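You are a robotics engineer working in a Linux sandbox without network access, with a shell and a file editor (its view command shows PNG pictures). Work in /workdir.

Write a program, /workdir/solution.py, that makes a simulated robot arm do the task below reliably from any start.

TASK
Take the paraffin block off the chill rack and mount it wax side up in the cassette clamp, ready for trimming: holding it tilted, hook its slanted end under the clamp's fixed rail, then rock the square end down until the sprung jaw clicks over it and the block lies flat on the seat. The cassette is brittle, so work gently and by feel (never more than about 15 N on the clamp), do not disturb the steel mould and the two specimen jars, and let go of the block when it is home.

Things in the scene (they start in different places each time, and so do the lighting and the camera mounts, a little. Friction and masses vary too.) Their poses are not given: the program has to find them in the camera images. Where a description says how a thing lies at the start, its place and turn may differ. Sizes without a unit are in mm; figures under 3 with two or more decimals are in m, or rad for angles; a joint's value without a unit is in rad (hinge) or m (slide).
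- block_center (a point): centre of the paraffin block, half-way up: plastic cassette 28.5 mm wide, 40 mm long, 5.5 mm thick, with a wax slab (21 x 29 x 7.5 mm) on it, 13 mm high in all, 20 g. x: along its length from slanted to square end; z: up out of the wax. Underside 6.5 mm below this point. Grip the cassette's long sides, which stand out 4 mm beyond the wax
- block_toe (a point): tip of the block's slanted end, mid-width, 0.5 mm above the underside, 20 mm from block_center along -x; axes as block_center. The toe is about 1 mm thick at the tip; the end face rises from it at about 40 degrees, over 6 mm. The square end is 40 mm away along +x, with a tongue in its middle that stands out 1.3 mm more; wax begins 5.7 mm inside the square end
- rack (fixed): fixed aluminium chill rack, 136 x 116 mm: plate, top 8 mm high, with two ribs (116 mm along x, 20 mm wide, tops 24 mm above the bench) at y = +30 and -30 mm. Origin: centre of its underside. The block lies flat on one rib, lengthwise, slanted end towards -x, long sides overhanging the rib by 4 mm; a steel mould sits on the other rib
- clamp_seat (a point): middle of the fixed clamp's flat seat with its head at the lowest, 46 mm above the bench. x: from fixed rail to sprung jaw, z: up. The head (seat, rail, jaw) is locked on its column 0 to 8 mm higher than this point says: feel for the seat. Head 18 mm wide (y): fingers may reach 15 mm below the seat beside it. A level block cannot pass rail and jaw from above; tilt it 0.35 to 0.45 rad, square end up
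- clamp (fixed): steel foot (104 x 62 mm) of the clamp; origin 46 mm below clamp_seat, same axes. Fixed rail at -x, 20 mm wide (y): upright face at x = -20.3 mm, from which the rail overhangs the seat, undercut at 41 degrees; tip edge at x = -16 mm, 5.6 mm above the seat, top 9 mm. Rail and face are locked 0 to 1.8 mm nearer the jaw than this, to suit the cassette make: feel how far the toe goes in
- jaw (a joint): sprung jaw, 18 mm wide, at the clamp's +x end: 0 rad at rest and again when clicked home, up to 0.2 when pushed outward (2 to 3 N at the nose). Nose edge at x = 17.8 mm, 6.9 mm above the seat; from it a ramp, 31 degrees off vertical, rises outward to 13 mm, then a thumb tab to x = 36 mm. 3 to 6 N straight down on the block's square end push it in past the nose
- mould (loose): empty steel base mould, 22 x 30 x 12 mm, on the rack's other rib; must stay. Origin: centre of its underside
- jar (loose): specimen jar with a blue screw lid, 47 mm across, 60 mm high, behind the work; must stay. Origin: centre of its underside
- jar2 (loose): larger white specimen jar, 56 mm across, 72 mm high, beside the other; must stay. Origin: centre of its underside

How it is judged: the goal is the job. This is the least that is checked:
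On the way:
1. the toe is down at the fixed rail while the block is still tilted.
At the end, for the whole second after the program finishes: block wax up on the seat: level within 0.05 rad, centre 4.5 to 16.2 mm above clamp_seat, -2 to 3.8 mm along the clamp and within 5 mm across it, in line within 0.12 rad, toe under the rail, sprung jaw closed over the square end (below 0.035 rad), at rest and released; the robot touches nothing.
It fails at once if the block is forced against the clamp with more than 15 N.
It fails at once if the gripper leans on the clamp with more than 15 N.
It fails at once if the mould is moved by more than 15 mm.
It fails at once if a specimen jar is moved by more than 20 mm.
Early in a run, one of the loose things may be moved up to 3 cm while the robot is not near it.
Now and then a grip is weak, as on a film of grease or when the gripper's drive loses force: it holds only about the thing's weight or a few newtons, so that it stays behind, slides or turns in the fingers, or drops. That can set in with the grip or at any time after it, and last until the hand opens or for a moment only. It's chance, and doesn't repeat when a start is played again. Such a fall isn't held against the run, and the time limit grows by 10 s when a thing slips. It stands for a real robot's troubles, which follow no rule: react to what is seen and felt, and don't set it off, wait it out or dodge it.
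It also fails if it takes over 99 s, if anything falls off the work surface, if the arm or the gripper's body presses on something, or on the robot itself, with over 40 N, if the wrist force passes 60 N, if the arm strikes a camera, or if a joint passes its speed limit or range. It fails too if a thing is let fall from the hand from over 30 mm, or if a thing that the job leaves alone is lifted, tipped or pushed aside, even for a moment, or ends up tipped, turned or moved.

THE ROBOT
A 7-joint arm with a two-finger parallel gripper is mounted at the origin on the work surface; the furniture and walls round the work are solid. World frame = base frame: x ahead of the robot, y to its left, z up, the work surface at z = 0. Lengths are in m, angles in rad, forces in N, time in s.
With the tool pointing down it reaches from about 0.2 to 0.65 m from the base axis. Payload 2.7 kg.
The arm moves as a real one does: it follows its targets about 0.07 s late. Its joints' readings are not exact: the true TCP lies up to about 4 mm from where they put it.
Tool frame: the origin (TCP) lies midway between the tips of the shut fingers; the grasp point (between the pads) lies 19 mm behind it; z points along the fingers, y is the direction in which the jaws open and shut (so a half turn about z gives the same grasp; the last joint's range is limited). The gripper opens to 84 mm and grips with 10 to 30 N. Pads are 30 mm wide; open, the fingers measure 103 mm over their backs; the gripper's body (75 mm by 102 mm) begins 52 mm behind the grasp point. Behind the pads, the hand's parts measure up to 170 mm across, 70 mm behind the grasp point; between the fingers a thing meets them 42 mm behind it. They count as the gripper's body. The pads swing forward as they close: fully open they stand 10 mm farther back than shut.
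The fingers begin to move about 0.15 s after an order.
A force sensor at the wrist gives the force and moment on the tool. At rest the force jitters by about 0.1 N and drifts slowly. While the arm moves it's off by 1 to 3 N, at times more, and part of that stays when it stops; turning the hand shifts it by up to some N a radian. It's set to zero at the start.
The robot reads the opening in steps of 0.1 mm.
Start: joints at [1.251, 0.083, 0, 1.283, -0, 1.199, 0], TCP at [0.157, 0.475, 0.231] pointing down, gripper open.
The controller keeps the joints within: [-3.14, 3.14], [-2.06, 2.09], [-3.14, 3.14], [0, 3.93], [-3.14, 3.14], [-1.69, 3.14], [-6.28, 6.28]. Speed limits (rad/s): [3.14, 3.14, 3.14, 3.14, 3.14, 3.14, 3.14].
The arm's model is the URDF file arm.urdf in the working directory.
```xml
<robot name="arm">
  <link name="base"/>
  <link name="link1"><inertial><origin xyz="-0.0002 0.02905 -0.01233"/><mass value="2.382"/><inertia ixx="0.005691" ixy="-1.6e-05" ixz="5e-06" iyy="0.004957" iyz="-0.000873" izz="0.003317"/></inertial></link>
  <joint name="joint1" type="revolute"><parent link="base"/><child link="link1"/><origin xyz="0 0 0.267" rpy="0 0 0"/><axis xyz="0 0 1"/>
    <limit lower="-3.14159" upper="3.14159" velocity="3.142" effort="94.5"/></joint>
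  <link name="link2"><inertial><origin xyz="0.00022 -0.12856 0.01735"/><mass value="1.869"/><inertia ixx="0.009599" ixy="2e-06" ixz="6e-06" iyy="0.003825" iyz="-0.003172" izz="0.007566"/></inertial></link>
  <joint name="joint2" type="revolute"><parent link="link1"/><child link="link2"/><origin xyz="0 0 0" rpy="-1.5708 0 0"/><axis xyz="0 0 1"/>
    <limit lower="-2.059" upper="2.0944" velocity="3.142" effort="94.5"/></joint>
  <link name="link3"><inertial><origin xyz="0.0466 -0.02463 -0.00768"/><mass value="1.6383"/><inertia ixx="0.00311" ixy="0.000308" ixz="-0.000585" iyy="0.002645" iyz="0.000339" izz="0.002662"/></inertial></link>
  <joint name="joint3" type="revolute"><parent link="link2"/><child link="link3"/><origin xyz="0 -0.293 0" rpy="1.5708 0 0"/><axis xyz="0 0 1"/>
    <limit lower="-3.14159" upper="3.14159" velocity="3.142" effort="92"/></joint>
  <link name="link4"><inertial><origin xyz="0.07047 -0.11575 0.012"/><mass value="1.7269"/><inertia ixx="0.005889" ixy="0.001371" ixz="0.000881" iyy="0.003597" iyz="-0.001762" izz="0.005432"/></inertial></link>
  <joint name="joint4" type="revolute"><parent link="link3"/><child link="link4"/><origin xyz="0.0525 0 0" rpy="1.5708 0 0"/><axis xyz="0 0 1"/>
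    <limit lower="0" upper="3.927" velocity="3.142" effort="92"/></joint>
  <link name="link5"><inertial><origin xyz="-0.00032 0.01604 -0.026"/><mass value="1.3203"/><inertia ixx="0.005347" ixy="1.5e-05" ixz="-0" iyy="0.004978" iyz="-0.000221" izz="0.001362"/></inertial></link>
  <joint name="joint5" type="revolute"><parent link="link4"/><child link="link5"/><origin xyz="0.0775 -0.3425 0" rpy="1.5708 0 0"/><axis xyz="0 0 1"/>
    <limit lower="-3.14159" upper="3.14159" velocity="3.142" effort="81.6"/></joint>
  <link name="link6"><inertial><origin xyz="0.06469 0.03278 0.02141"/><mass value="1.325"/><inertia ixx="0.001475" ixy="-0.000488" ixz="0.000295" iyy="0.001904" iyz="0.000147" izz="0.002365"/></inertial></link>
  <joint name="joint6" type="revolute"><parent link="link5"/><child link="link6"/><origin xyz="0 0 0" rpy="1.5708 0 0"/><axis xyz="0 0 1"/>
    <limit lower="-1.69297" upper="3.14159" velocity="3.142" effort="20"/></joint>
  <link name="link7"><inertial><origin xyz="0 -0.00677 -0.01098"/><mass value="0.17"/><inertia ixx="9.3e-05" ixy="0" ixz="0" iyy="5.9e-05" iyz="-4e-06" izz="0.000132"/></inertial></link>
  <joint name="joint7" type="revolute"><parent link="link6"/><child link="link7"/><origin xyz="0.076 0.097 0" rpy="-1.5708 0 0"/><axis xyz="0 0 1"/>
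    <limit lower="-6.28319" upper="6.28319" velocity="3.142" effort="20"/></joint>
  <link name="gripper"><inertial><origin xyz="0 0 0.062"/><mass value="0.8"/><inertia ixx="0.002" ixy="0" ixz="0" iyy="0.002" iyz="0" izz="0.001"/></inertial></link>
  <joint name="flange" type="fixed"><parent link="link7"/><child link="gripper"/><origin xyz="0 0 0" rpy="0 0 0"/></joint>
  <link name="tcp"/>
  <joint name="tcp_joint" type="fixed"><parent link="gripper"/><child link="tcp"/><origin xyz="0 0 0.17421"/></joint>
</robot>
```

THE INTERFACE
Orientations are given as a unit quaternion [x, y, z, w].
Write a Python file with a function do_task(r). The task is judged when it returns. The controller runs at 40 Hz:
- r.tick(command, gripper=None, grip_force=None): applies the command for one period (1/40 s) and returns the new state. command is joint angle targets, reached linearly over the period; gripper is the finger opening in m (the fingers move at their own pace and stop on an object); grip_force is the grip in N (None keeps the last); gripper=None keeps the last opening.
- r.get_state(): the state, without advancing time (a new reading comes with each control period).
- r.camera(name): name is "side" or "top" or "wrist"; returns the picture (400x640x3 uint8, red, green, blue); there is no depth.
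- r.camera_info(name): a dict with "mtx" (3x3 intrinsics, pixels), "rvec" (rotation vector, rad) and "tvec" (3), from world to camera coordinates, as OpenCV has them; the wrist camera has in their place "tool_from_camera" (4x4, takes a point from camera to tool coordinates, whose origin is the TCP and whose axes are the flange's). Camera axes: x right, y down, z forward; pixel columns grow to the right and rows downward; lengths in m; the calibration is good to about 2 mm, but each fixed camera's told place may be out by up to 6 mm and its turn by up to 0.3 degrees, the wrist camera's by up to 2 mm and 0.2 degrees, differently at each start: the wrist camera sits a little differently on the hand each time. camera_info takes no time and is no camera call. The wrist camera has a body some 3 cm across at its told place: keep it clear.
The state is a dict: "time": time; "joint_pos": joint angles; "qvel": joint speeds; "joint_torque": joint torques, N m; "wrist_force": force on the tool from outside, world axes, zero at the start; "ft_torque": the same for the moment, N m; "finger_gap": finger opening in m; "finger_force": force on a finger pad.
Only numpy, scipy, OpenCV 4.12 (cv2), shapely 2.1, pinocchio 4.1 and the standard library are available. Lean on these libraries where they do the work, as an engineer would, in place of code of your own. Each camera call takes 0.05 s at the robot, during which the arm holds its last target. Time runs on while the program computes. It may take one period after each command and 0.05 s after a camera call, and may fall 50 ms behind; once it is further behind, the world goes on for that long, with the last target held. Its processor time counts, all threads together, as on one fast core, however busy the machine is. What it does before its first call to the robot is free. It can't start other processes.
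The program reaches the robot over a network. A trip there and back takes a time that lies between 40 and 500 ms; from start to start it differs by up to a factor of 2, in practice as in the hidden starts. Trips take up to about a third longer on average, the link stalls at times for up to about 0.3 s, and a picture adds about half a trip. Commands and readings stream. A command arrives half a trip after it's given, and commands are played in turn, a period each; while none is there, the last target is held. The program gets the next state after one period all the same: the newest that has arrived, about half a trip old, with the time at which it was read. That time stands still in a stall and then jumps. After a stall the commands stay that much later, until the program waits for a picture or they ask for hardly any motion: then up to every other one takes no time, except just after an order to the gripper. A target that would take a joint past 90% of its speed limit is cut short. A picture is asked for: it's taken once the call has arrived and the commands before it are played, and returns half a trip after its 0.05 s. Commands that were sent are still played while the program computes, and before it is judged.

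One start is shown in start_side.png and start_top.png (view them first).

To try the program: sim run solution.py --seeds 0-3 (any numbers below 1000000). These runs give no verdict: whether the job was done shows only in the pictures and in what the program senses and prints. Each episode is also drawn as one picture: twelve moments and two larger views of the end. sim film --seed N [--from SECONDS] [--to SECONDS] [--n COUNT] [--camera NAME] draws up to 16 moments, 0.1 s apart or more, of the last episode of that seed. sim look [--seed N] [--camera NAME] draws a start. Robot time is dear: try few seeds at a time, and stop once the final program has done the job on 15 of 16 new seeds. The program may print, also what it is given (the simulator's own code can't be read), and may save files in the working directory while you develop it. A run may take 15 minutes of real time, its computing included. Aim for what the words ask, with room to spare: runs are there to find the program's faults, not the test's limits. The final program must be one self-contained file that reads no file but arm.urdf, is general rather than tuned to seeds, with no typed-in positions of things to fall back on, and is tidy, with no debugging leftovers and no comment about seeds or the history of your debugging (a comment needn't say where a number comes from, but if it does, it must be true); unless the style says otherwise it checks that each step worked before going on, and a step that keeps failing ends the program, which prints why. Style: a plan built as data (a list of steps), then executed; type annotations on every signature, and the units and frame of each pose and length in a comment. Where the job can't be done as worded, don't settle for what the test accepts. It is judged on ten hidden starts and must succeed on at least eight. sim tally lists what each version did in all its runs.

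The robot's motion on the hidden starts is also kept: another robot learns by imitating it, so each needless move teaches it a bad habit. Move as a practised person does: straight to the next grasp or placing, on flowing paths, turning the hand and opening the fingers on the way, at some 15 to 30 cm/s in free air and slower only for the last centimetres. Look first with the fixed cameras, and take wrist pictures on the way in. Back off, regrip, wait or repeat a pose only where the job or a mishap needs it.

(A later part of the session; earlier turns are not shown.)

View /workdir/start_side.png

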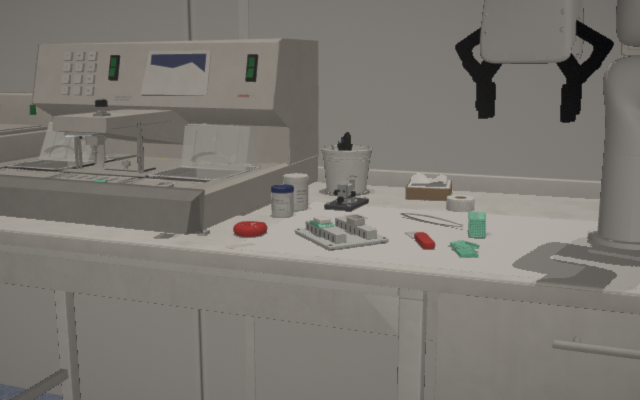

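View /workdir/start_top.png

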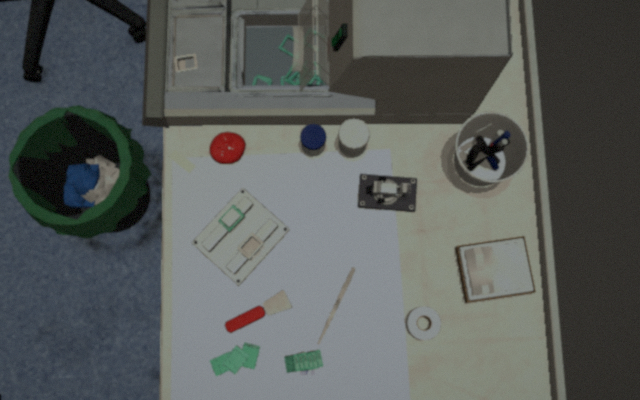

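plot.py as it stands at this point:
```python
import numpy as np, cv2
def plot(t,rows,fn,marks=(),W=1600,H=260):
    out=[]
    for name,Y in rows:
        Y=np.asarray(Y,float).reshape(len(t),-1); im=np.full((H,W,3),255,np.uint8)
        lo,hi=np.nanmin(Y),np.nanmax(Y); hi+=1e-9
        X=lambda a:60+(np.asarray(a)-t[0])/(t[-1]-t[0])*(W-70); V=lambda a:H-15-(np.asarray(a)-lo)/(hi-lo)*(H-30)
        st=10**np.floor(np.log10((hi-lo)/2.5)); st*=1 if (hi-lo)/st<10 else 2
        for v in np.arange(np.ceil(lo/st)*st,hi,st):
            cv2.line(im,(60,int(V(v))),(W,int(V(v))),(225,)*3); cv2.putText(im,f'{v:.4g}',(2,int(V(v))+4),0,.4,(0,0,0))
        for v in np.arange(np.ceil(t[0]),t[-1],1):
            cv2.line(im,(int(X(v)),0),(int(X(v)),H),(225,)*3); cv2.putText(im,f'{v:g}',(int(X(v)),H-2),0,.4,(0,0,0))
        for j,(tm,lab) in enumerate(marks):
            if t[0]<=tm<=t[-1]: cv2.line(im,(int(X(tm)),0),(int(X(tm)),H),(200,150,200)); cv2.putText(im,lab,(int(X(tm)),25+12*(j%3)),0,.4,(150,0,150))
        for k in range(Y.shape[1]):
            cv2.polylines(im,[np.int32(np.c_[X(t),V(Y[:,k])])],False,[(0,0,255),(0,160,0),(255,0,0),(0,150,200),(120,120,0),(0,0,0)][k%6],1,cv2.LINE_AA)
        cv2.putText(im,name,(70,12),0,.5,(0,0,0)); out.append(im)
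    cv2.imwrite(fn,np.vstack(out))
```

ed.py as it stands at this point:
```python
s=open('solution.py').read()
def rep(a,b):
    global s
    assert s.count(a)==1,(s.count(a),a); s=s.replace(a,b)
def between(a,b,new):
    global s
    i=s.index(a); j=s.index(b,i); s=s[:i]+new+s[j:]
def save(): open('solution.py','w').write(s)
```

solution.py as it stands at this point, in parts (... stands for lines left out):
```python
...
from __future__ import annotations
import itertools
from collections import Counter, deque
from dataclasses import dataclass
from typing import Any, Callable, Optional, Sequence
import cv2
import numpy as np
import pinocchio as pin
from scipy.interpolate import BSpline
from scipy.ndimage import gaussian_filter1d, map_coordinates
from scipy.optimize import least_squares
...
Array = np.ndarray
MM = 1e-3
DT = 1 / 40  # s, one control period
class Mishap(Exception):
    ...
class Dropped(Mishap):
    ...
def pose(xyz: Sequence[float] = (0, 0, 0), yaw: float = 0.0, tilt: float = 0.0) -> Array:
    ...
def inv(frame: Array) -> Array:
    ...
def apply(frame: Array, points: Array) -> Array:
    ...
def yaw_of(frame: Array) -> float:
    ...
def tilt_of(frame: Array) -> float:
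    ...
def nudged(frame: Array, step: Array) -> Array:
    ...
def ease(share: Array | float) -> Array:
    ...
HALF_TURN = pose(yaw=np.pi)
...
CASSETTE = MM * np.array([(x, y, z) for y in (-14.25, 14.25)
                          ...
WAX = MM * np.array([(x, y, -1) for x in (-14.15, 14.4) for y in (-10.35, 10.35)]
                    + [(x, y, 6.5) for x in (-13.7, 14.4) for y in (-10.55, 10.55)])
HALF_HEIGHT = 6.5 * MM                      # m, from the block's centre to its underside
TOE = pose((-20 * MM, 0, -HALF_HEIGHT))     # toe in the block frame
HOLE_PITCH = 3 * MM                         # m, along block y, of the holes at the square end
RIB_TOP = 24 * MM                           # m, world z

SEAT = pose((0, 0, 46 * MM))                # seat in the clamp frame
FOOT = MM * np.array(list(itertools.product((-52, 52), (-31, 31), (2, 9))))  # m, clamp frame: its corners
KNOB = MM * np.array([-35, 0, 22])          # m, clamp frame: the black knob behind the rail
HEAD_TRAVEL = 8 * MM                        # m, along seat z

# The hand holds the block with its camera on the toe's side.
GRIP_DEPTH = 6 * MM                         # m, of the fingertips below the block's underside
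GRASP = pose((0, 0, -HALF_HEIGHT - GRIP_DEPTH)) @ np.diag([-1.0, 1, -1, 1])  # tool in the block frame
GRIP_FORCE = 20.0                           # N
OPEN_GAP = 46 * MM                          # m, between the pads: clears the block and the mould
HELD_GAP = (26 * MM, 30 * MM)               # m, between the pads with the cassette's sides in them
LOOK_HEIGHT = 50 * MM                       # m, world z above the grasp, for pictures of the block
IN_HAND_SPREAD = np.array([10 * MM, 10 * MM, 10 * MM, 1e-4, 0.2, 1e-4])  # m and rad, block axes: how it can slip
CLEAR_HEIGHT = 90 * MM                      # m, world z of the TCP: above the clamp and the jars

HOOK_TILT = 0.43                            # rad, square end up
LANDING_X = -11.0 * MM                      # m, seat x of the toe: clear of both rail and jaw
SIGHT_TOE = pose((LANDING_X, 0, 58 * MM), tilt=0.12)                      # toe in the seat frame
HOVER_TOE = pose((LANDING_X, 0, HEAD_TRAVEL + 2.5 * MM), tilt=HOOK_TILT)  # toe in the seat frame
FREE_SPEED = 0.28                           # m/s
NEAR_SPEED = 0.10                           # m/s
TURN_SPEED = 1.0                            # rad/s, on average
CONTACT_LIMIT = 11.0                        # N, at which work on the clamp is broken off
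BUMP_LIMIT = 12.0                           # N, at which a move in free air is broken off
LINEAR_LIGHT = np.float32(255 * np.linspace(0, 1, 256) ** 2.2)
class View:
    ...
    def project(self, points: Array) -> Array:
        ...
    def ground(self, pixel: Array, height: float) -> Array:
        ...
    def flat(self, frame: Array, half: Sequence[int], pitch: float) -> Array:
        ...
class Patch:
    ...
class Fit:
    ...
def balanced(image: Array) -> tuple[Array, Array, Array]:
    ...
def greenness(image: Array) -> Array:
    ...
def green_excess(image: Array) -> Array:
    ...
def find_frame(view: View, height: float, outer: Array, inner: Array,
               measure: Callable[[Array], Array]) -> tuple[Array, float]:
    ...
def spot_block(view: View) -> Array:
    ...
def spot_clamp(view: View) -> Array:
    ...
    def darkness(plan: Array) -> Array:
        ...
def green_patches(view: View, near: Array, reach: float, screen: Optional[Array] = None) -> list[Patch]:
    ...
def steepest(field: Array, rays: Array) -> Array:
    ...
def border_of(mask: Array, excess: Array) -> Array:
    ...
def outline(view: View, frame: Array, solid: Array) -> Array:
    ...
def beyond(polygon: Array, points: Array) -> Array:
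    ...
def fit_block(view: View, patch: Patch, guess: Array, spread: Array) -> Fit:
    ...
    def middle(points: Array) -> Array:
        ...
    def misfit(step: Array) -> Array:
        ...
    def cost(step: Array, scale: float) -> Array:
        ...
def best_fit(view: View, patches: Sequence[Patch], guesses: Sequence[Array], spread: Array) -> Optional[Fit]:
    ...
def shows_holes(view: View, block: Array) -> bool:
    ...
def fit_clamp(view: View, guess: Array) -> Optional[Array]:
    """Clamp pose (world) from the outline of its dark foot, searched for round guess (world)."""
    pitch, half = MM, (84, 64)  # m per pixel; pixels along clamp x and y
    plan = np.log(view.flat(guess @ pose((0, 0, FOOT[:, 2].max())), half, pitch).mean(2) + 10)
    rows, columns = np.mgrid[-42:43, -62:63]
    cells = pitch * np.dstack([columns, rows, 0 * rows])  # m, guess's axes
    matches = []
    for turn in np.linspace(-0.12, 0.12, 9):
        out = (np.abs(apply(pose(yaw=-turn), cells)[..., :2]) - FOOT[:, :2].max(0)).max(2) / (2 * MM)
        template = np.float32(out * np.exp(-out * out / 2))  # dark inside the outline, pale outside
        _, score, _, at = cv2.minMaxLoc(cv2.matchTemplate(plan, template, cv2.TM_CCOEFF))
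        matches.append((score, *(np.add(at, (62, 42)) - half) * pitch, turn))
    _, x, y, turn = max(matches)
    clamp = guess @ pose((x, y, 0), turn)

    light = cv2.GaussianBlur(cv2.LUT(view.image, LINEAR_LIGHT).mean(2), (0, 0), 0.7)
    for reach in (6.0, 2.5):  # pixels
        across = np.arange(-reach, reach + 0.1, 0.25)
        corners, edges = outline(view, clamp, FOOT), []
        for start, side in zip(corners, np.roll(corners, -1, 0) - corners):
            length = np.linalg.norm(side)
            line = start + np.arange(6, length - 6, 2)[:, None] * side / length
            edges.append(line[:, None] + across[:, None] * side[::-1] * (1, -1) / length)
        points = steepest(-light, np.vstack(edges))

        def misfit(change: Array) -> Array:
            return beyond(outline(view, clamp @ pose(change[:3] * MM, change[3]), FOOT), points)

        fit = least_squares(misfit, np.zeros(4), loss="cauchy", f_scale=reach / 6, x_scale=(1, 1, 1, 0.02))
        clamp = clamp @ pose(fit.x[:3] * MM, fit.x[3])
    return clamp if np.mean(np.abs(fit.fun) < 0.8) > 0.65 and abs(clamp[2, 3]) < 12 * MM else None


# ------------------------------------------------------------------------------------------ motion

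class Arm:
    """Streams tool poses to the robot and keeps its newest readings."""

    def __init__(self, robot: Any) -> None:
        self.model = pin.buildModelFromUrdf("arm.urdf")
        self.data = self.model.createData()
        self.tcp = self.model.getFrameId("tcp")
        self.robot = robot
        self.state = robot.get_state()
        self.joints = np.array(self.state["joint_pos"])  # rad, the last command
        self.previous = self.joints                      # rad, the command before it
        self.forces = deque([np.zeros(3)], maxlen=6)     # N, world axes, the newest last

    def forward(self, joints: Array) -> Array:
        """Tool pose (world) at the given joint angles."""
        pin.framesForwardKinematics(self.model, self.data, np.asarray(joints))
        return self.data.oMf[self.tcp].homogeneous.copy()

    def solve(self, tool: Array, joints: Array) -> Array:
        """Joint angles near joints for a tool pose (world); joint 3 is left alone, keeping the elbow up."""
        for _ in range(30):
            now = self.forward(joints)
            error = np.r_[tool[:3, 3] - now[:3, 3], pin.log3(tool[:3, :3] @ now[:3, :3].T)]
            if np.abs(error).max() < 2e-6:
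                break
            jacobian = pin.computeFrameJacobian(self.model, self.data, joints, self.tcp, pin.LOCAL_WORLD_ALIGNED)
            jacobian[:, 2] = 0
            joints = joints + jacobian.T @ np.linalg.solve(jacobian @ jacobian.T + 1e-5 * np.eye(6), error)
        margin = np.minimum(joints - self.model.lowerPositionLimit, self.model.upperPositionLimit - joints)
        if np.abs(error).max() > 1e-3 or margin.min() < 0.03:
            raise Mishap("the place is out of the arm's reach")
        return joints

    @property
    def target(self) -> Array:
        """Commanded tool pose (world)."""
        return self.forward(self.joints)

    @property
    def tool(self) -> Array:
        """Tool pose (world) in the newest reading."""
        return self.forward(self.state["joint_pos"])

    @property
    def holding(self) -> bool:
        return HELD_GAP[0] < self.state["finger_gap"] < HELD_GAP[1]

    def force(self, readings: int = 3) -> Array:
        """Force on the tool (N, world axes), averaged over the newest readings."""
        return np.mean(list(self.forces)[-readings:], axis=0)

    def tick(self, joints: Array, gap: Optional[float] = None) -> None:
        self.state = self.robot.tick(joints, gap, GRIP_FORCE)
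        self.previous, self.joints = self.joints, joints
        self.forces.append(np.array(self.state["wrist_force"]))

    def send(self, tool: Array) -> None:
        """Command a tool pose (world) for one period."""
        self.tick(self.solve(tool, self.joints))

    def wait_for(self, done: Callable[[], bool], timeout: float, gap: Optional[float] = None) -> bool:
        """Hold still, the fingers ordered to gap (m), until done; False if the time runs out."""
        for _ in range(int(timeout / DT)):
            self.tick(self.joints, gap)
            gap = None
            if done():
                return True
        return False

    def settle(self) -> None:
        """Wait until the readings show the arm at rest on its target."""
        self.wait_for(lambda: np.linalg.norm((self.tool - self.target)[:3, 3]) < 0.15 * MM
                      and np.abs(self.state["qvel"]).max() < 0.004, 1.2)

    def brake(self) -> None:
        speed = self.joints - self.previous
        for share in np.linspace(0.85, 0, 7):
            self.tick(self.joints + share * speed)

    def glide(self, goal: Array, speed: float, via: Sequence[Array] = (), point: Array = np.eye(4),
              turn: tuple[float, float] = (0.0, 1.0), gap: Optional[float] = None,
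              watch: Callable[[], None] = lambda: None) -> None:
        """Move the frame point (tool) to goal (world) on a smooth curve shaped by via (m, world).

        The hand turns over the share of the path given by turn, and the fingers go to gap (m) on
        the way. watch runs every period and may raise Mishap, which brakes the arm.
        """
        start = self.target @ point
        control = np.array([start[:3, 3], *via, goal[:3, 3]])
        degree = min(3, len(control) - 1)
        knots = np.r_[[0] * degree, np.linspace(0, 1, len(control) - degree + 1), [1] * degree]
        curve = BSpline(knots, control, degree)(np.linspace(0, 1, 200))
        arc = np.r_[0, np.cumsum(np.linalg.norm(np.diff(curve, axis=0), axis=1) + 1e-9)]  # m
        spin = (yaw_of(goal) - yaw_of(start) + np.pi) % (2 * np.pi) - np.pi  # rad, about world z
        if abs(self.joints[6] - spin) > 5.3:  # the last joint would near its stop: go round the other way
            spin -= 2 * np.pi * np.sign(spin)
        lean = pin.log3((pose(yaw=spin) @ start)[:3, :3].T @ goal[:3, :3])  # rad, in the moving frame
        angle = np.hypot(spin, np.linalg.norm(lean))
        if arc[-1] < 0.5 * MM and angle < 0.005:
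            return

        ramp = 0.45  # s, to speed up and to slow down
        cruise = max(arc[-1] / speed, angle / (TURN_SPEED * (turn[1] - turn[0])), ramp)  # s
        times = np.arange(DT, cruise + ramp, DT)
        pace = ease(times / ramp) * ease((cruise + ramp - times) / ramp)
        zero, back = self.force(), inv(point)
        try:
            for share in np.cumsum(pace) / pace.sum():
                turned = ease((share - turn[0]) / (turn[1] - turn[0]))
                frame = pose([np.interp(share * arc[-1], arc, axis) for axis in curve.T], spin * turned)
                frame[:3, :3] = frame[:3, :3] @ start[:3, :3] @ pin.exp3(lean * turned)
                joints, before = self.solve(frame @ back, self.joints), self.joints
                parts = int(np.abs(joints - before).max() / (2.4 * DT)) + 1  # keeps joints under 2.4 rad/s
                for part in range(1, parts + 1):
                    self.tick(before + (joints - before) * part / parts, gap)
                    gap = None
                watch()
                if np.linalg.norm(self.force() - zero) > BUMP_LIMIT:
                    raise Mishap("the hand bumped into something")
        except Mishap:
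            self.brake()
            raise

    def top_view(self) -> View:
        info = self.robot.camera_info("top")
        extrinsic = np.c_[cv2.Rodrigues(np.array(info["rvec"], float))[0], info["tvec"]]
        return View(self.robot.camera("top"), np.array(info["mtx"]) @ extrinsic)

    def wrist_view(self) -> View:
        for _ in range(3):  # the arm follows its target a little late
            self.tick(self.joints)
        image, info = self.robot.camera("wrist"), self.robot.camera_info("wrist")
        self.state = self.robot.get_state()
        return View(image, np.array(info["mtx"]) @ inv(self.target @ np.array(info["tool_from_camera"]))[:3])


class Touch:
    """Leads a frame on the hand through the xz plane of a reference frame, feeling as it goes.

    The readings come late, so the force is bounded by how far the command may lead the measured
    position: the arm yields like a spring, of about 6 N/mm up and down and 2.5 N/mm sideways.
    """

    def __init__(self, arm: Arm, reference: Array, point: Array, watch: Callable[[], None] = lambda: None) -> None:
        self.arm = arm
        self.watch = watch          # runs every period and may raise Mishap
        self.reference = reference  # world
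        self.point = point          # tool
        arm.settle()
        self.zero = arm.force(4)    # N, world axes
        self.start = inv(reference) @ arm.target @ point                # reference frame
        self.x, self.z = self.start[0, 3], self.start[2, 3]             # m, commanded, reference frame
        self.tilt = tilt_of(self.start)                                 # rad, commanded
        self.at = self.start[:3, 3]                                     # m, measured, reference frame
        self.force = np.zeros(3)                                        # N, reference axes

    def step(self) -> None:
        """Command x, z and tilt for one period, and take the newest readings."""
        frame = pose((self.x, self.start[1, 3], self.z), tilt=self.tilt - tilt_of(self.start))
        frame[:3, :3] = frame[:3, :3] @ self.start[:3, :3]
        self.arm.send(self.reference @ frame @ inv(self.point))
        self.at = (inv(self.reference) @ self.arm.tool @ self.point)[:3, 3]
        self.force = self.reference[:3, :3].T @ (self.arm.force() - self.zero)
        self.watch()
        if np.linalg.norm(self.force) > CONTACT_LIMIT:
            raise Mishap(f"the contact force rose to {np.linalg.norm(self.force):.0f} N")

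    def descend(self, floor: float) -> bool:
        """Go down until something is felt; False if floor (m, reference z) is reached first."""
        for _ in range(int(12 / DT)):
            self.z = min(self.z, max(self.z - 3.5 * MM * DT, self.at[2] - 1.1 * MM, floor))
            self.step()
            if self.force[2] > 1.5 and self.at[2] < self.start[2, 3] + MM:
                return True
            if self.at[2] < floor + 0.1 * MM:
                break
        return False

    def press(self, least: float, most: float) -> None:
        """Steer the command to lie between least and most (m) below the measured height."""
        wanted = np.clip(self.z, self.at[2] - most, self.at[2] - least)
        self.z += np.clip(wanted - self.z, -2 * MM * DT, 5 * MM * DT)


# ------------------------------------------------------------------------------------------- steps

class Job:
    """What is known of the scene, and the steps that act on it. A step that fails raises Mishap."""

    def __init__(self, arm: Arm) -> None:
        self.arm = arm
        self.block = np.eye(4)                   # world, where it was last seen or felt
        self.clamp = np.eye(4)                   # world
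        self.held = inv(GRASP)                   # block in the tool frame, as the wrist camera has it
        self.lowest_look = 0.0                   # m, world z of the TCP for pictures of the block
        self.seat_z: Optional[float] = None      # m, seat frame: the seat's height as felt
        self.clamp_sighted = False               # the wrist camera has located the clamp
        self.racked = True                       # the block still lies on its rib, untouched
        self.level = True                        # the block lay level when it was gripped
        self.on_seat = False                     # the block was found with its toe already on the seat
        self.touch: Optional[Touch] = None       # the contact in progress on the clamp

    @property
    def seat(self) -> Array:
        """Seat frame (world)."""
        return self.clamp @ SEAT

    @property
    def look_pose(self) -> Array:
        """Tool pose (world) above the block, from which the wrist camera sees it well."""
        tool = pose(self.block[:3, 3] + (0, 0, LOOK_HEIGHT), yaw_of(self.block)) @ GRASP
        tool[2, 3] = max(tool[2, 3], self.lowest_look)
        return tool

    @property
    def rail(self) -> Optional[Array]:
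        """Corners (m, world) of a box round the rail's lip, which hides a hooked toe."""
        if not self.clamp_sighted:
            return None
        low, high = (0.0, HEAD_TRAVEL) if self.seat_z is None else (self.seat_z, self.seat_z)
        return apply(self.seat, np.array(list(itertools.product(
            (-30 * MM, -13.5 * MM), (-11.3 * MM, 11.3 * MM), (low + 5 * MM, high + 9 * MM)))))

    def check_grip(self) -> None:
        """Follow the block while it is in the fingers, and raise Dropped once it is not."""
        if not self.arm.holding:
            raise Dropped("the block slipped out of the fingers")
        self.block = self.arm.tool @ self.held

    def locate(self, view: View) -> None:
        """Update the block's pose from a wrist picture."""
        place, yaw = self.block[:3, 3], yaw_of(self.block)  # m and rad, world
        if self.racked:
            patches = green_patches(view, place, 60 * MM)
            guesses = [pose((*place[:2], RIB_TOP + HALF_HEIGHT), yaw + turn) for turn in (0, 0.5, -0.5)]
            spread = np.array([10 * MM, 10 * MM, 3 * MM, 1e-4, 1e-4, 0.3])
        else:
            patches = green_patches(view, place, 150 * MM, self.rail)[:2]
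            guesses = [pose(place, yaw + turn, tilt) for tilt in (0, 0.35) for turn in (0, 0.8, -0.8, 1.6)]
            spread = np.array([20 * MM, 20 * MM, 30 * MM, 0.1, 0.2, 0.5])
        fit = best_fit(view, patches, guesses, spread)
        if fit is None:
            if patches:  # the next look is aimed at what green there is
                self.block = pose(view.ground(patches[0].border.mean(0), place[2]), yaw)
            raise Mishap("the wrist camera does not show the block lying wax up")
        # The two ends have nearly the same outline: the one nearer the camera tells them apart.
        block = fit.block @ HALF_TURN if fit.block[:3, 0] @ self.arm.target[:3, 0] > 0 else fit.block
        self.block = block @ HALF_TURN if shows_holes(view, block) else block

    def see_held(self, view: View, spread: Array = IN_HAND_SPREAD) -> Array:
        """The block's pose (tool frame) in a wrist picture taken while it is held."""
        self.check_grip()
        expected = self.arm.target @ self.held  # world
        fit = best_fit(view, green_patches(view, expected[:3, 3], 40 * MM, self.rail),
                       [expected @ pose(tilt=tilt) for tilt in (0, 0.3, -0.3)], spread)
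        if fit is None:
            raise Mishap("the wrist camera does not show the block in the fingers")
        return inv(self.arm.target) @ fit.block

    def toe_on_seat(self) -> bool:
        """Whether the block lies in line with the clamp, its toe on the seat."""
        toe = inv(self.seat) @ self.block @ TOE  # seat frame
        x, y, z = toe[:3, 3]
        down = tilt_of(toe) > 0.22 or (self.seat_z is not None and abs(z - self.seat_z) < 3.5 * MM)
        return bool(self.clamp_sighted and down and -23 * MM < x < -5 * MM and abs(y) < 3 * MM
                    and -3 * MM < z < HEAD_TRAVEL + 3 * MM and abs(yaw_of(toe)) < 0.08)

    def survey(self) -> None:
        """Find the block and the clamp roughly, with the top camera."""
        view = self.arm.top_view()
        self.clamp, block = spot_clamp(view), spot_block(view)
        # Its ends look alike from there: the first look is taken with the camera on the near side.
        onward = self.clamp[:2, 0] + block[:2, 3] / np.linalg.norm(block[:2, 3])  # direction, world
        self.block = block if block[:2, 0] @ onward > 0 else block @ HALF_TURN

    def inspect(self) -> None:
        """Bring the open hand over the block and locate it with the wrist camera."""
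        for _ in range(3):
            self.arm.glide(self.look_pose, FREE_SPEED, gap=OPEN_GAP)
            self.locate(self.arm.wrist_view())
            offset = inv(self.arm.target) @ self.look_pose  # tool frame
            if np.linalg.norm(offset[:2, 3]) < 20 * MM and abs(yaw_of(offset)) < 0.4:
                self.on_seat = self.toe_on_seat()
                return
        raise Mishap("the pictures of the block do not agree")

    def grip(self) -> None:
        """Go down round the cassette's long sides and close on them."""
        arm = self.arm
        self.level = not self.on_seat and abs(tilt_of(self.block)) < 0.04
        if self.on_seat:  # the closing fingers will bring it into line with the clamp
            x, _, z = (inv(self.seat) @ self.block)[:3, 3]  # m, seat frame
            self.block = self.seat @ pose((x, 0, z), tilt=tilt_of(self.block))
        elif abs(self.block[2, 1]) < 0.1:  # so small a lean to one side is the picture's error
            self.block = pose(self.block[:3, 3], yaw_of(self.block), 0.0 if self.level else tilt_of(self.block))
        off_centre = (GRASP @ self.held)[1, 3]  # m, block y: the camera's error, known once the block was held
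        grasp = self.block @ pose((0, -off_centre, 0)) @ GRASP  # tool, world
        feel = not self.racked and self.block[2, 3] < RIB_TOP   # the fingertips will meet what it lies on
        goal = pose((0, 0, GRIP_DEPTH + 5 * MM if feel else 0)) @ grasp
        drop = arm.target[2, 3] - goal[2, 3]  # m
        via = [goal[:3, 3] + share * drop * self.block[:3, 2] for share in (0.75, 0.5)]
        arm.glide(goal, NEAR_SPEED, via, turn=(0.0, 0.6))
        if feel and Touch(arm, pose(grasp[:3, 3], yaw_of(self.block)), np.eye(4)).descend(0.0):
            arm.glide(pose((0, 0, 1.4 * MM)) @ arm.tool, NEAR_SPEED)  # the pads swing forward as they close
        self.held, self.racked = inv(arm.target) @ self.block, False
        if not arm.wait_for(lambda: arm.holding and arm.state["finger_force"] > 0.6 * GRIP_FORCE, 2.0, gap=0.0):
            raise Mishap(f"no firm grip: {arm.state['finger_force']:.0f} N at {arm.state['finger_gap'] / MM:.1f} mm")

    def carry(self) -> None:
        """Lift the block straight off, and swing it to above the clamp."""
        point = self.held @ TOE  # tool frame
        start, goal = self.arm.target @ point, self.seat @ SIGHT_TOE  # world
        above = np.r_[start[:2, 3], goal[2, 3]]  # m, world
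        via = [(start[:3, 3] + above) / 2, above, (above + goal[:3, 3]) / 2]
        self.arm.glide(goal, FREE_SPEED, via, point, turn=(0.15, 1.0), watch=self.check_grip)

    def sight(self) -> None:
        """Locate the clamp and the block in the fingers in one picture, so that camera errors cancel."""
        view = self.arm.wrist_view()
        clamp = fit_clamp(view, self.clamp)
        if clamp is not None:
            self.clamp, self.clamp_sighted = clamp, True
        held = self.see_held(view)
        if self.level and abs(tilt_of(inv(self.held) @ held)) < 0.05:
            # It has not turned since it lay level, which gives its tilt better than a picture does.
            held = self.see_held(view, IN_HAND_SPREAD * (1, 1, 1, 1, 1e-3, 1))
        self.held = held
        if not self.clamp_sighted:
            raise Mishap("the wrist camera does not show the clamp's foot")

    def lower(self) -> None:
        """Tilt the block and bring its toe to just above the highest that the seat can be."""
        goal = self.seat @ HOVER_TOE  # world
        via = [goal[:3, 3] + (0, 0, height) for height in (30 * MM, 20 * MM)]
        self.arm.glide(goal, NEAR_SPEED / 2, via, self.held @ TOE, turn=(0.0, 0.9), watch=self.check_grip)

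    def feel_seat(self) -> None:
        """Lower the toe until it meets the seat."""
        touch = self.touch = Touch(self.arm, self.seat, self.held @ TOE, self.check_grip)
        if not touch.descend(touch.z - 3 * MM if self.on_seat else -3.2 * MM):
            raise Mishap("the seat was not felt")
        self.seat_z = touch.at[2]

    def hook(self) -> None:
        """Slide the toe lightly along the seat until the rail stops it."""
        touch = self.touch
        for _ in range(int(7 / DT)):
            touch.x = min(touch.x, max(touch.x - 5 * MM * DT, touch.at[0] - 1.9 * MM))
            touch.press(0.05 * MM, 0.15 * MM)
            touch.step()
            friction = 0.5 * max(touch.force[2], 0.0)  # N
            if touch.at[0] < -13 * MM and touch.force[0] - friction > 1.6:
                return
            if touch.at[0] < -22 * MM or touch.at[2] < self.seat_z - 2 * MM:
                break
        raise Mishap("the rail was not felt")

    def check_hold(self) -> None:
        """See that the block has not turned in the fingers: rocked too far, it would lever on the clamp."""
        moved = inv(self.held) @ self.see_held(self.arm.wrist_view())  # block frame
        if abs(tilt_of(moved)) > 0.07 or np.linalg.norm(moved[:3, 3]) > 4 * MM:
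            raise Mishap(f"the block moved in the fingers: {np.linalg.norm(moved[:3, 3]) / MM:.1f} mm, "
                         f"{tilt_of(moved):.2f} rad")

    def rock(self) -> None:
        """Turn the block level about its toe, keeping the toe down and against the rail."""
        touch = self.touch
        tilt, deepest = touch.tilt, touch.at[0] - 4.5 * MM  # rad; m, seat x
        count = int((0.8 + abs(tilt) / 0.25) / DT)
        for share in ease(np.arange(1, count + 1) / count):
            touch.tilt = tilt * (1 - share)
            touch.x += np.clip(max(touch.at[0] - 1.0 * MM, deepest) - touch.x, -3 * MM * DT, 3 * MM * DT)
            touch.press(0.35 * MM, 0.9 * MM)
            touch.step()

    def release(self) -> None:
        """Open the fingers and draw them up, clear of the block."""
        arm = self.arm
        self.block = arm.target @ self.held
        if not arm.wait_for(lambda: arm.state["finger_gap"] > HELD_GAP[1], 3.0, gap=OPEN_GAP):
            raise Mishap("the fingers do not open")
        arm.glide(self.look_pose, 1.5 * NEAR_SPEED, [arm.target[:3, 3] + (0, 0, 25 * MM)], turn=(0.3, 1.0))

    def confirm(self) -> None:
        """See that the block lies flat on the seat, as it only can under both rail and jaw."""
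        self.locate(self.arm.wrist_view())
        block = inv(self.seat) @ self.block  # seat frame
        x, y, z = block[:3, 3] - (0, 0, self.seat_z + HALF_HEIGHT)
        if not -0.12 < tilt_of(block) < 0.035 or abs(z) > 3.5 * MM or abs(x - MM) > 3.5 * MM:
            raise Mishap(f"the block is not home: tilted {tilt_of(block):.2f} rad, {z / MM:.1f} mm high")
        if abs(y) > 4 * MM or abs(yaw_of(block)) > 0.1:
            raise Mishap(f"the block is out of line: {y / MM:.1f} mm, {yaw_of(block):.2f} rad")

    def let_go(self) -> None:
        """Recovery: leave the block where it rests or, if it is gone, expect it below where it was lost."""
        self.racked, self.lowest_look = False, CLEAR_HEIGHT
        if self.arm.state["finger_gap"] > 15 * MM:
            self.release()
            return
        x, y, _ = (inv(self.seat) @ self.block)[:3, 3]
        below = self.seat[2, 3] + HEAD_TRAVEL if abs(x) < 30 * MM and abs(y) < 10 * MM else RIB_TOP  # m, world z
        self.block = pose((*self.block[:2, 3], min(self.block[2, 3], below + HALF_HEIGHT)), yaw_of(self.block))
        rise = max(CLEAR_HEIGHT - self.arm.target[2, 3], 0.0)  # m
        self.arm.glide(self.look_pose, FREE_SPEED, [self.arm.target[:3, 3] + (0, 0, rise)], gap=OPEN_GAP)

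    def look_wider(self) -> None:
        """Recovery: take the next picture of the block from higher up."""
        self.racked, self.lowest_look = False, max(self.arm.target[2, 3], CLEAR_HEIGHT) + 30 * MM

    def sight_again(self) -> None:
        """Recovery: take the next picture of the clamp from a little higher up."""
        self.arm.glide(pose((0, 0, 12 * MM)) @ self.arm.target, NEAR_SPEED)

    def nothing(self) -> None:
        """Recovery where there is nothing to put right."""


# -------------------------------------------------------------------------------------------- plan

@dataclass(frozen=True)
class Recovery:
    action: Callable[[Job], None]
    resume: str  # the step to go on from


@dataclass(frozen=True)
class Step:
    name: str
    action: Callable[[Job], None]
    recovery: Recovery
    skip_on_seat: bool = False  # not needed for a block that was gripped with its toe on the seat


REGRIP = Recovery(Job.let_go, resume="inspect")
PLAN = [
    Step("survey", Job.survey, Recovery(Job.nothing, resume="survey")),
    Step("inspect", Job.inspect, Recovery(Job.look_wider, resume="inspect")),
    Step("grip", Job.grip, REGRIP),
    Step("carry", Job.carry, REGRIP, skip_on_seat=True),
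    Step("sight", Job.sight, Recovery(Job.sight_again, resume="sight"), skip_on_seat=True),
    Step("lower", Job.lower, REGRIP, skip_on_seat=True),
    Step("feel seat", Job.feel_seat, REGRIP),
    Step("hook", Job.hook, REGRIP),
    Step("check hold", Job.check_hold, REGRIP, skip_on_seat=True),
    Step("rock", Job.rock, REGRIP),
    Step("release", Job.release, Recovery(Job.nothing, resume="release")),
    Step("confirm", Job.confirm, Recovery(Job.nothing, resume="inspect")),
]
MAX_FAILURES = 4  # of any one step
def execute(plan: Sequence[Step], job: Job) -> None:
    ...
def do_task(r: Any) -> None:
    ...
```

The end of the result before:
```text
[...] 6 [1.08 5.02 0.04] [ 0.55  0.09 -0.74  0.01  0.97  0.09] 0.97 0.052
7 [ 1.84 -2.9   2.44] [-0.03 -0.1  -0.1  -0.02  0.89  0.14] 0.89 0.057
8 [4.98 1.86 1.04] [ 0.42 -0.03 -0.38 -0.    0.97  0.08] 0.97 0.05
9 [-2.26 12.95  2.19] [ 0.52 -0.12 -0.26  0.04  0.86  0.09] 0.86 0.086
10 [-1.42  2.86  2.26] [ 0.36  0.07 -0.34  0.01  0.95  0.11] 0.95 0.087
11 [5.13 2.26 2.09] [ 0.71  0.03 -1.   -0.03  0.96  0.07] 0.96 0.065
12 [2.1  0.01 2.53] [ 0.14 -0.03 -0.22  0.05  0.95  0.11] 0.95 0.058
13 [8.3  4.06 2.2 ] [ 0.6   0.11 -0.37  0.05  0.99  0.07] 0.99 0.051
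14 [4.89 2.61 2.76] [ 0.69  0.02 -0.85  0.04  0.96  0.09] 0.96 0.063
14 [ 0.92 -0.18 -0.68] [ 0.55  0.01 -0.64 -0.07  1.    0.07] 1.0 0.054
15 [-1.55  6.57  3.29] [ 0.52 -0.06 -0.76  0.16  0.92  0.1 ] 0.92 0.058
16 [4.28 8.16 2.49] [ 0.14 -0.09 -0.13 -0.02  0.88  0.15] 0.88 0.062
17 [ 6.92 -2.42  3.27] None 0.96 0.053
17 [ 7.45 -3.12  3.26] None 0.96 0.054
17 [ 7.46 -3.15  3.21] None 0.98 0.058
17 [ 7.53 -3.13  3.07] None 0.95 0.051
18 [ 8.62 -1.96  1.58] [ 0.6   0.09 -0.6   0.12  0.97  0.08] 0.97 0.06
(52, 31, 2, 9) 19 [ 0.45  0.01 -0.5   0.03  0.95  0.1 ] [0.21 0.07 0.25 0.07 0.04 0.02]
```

```bash
cd /workdir; sed -i 's/(-31, 31), (2, 9))/(-31, 31), (2.5, 8.5))/' solution.py; python3 - <<'E'
from solution import *
from plot import plot
import pickle,glob
fs=sorted(glob.glob('d/r_*')); rows=[]
for n in (6,16,4):
    D=pickle.load(open(fs[n],'rb')); mk=D['marks']; i0=[i for i,s in mk if s=='carry'][0]-20; L=D['log'][i0:i0+220]
    print([(s,(i-i0)/40) for i,s in mk[:9]])
    rows+=[(f'{n} ff',[s['finger_force'] for q,s in L]),('gap',[np.clip(s['finger_gap']*1e3,24,30) for q,s in L])]
plot(np.arange(220)/40,rows,'m.png',H=170)
# robustness of the foot fit to a poor first guess
rng=np.random.default_rng(0); E=[];bad=0
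for f in fs:
    for V in pickle.load(open(f,'rb'))['views']:
        if V['step']=='sight':
            v=View(V['image'],V['matrix']); c=fit_clamp(v,V['clamp'])
            for k in range(6):
                d=fit_clamp(v,c@pose((*rng.uniform(-.018,.018,2),rng.uniform(-.005,.005)),rng.uniform(-.1,.1)))
                if d is None: bad+=1
                else: E.append(np.abs((inv(c)@d)[:3,3])*1e3)
print(bad,len(E),np.max(E,0))
E
```

View /workdir/m.png

```text
[('survey', -3.3), ('inspect', -3.3), ('grip', -0.95), ('carry', 0.5), ('inspect', 2.725), ('grip', 3.675), ('carry', 5.275), ('sight', 6.95), ('lower', 7.025)]
[('survey', -3.675), ('inspect', -3.675), ('grip', -1.075), ('carry', 0.5), ('sight', 2.0), ('lower', 2.075), ('feel seat', 3.45), ('hook', 5.0), ('check hold', 7.1)]
[('survey', -3.25), ('inspect', -3.25), ('grip', -1.025), ('carry', 0.5), ('sight', 2.25), ('lower', 2.325), ('feel seat', 3.675), ('hook', 5.8), ('rock', 7.875)]
1 137 [1.3978008  1.75869344 5.69603421]
```

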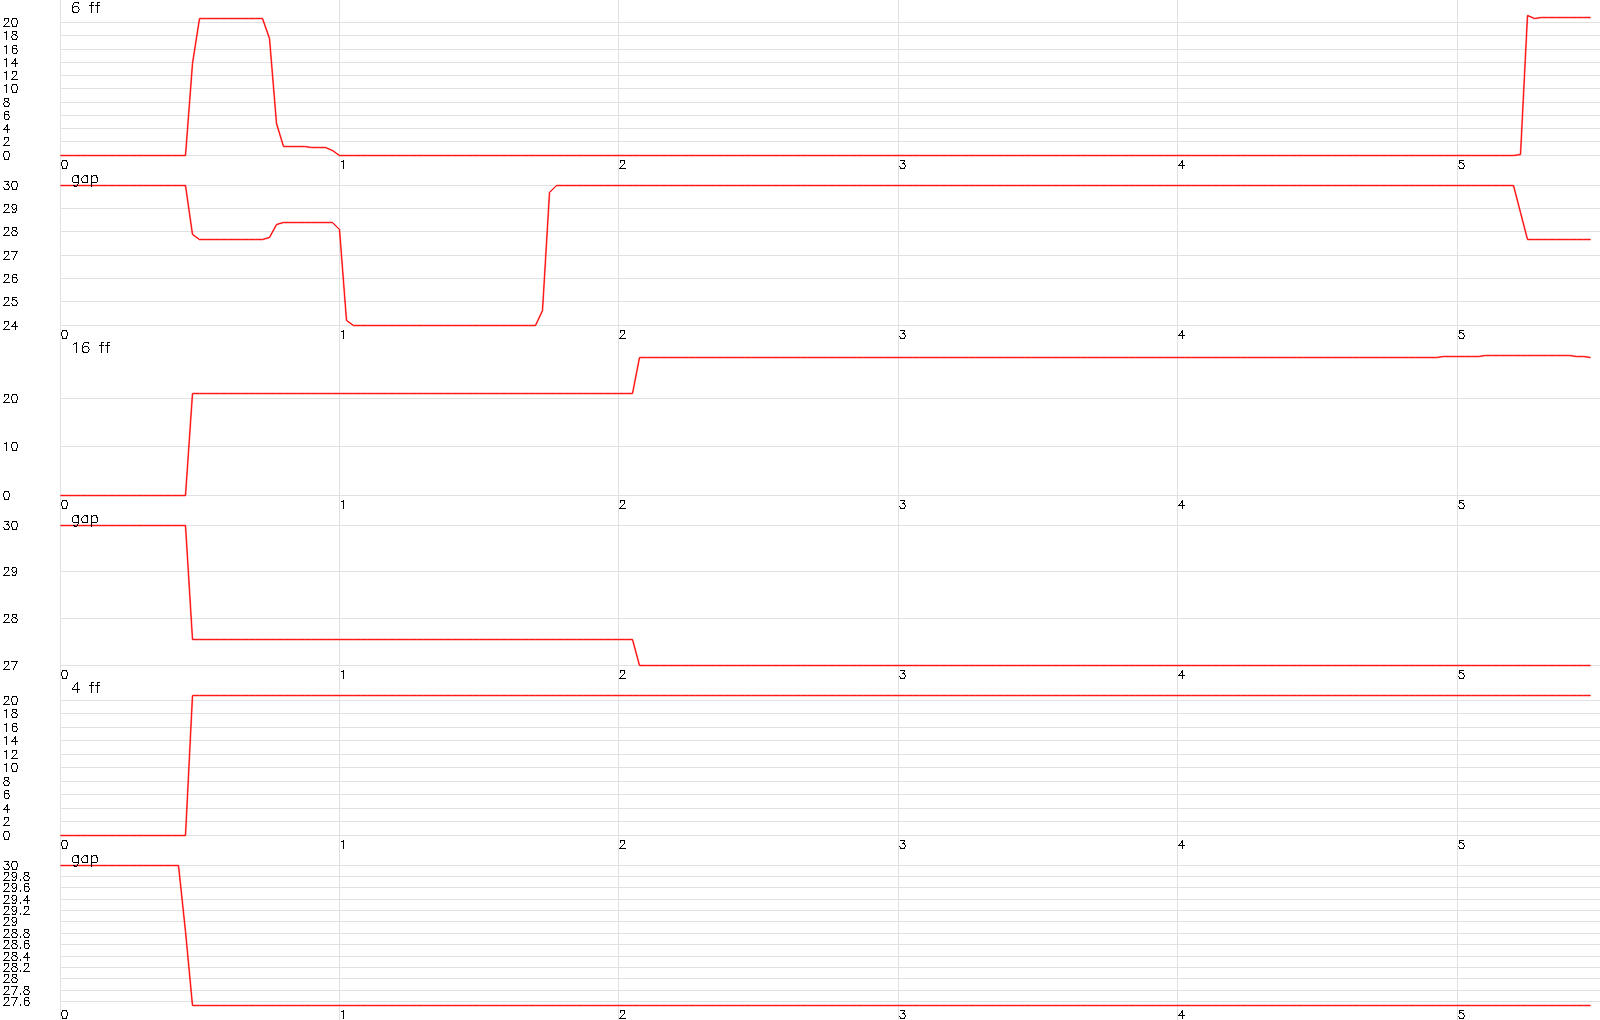

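```bash
cd /workdir; python3 - <<'E'
from ed import *
rep("for reach in (6.0, 2.5):  # pixels","for reach in (7.0, 6.0, 4.0, 2.5):  # pixels")
rep("np.abs(fit.fun) < 0.8) > 0.65","np.abs(fit.fun) < 0.8) > 0.75")
rep('''HELD_GAP = (26 * MM, 30 * MM)               # m, between the pads with the cassette's sides in them
''','''CASSETTE_GAP = (26 * MM, 30 * MM)           # m, between the pads with the cassette's sides in them
EMPTY_GAP = 18 * MM                         # m, between the pads: too little even for the wax
''')
rep('''    @property
    def holding(self) -> bool:
        return HELD_GAP[0] < self.state["finger_gap"] < HELD_GAP[1]
''','''    @property
    def gap(self) -> float:
        """Opening between the pads (m)."""
        return self.state["finger_gap"]

    @property
    def squeeze(self) -> float:
        """Force on a pad (N)."""
        return self.state["finger_force"]

    @property
    def firm(self) -> bool:
        """Whether the pads are on the cassette's sides and pressing as ordered."""
        return CASSETTE_GAP[0] < self.gap < CASSETTE_GAP[1] and self.squeeze > 0.6 * GRIP_FORCE
''')
rep('''        if not self.arm.holding:
            raise Dropped("the block slipped out of the fingers")
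        self.block = self.arm.tool @ self.held
''','''        if self.arm.gap < EMPTY_GAP:
            raise Dropped("the block slipped out of the fingers")
        self.block = self.arm.tool @ self.held

    def check_firm(self) -> None:
        self.check_grip()
        if not self.arm.firm:
            raise Mishap(f"the grip is not firm: {self.arm.squeeze:.0f} N at {self.arm.gap / MM:.1f} mm")

    def check_unchanged(self) -> None:
        """Raise Mishap if the grip has changed since the block was sighted, as it may then have slid."""
        self.check_grip()
        squeeze, gap = self.sighted_grip
        if abs(self.arm.squeeze - squeeze) > 4.0 or abs(self.arm.gap - gap) > 1.5 * MM:
            raise Mishap(f"the grip changed from {squeeze:.0f} to {self.arm.squeeze:.0f} N")
''')
rep('''        if not arm.wait_for(lambda: arm.holding and arm.state["finger_force"] > 0.6 * GRIP_FORCE, 2.0, gap=0.0):
            raise Mishap(f"no firm grip: {arm.state['finger_force']:.0f} N at {arm.state['finger_gap'] / MM:.1f} mm")
''','''        arm.wait_for(lambda: arm.firm or arm.gap < EMPTY_GAP, 2.0, gap=0.0)
        self.check_firm()
''')
rep('''        self.clamp_sighted = False ''','''        self.sighted_grip = (0.0, 0.0)           # N and m: squeeze and gap when the block was sighted
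        self.clamp_sighted = False ''')
rep('''        view = self.arm.wrist_view()
        clamp = fit_clamp(view, self.clamp)
        if clamp is not None:
            self.clamp, self.clamp_sighted = clamp, True
''','''        self.sighted_grip = (self.arm.squeeze, self.arm.gap)
        view = self.arm.wrist_view()
        clamp = None if self.clamp_sighted else fit_clamp(view, self.clamp)
        if clamp is not None:
            self.clamp, self.clamp_sighted = clamp, True
''')
rep('''        goal = self.seat @ HOVER_TOE  # world
        via = [goal[:3, 3] + (0, 0, height) for height in (30 * MM, 20 * MM)]
        self.arm.glide(goal, NEAR_SPEED / 2, via, self.held @ TOE, turn=(0.0, 0.9), watch=self.check_grip)
''','''        point, goal = self.held @ TOE, self.seat @ HOVER_TOE  # tool frame; world
        drop = (self.arm.target @ point)[2, 3] - goal[2, 3]   # m
        via = [goal[:3, 3] + (0, 0, share * drop) for share in (0.65, 0.45)]
        self.arm.glide(goal, NEAR_SPEED / 2, via, point, turn=(0.0, 0.9), watch=self.check_unchanged)
''')
rep('''        touch = self.touch = Touch(self.arm, self.seat, self.held @ TOE, self.check_grip)
''','''        # Until the block rests on the clamp, even a weak grip is kept so as to set it down.
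        watch = self.check_firm if self.on_seat else self.check_grip
        touch = self.touch = Touch(self.arm, self.seat, self.held @ TOE, watch)
''')
rep('''        touch = self.touch
        for _ in range(int(7 / DT)):''','''        touch = self.touch
        touch.watch = self.check_firm
        for _ in range(int(7 / DT)):''')
rep('''lambda: arm.state["finger_gap"] > HELD_GAP[1], 3.0''','''lambda: arm.gap > CASSETTE_GAP[1], 3.0''')
rep('''if self.arm.state["finger_gap"] > 15 * MM:''','''if self.arm.gap > EMPTY_GAP:''')
rep('''    def sight_again(self) -> None:
        """Recovery: take the next picture of the clamp from a little higher up."""
        self.arm.glide(pose((0, 0, 12 * MM)) @ self.arm.target, NEAR_SPEED)
''','''    def rise(self) -> None:
        """Recovery: keep hold of the block and lift it a little."""
        self.arm.glide(pose((0, 0, 12 * MM)) @ self.arm.target, NEAR_SPEED)

    def keep_clear(self) -> None:
        """Recovery: lift the block a little if it has come near the clamp."""
        if (inv(self.seat) @ self.arm.target @ self.held @ TOE)[2, 3] < 30 * MM:
            self.rise()
''')
rep('''Step("carry", Job.carry, REGRIP,''','''Step("carry", Job.carry, Recovery(Job.rise, resume="carry"),''')
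rep("Recovery(Job.sight_again,","Recovery(Job.rise,")
rep('''Step("lower", Job.lower, REGRIP,''','''Step("lower", Job.lower, Recovery(Job.keep_clear, resume="sight"),''')
rep('''Step("rock", Job.rock, REGRIP)''','''Step("rock", Job.rock, Recovery(Job.let_go, resume="confirm"))''')
save()
E
python3 - <<'E'
from solution import *
import pickle,glob,time
rng=np.random.default_rng(0); E=[];bad=0
for f in sorted(glob.glob('d/r_*')):
    for V in pickle.load(open(f,'rb'))['views']:
        if V['step']=='sight':
            v=View(V['image'],V['matrix']); t=time.time(); c=fit_clamp(v,V['clamp']); t=time.time()-t
            for k in range(14):
                d=fit_clamp(v,c@pose((*rng.uniform(-.018,.018,2),rng.uniform(-.006,.006)),rng.uniform(-.1,.1)))
                if d is None: bad+=1
                else: E.append(np.abs((inv(c)@d)[:3,3])*1e3)
print(bad,len(E),np.max(E,0),np.sort(np.max(E,1))[-5:],t)
E
```

```text
Traceback (most recent call last):
  File "<stdin>", line 9, in <module>
ValueError: matmul: Input operand 0 does not have enough dimensions (has 0, gufunc core with signature (n?,k),(k,m?)->(n?,m?) requires 1)
```

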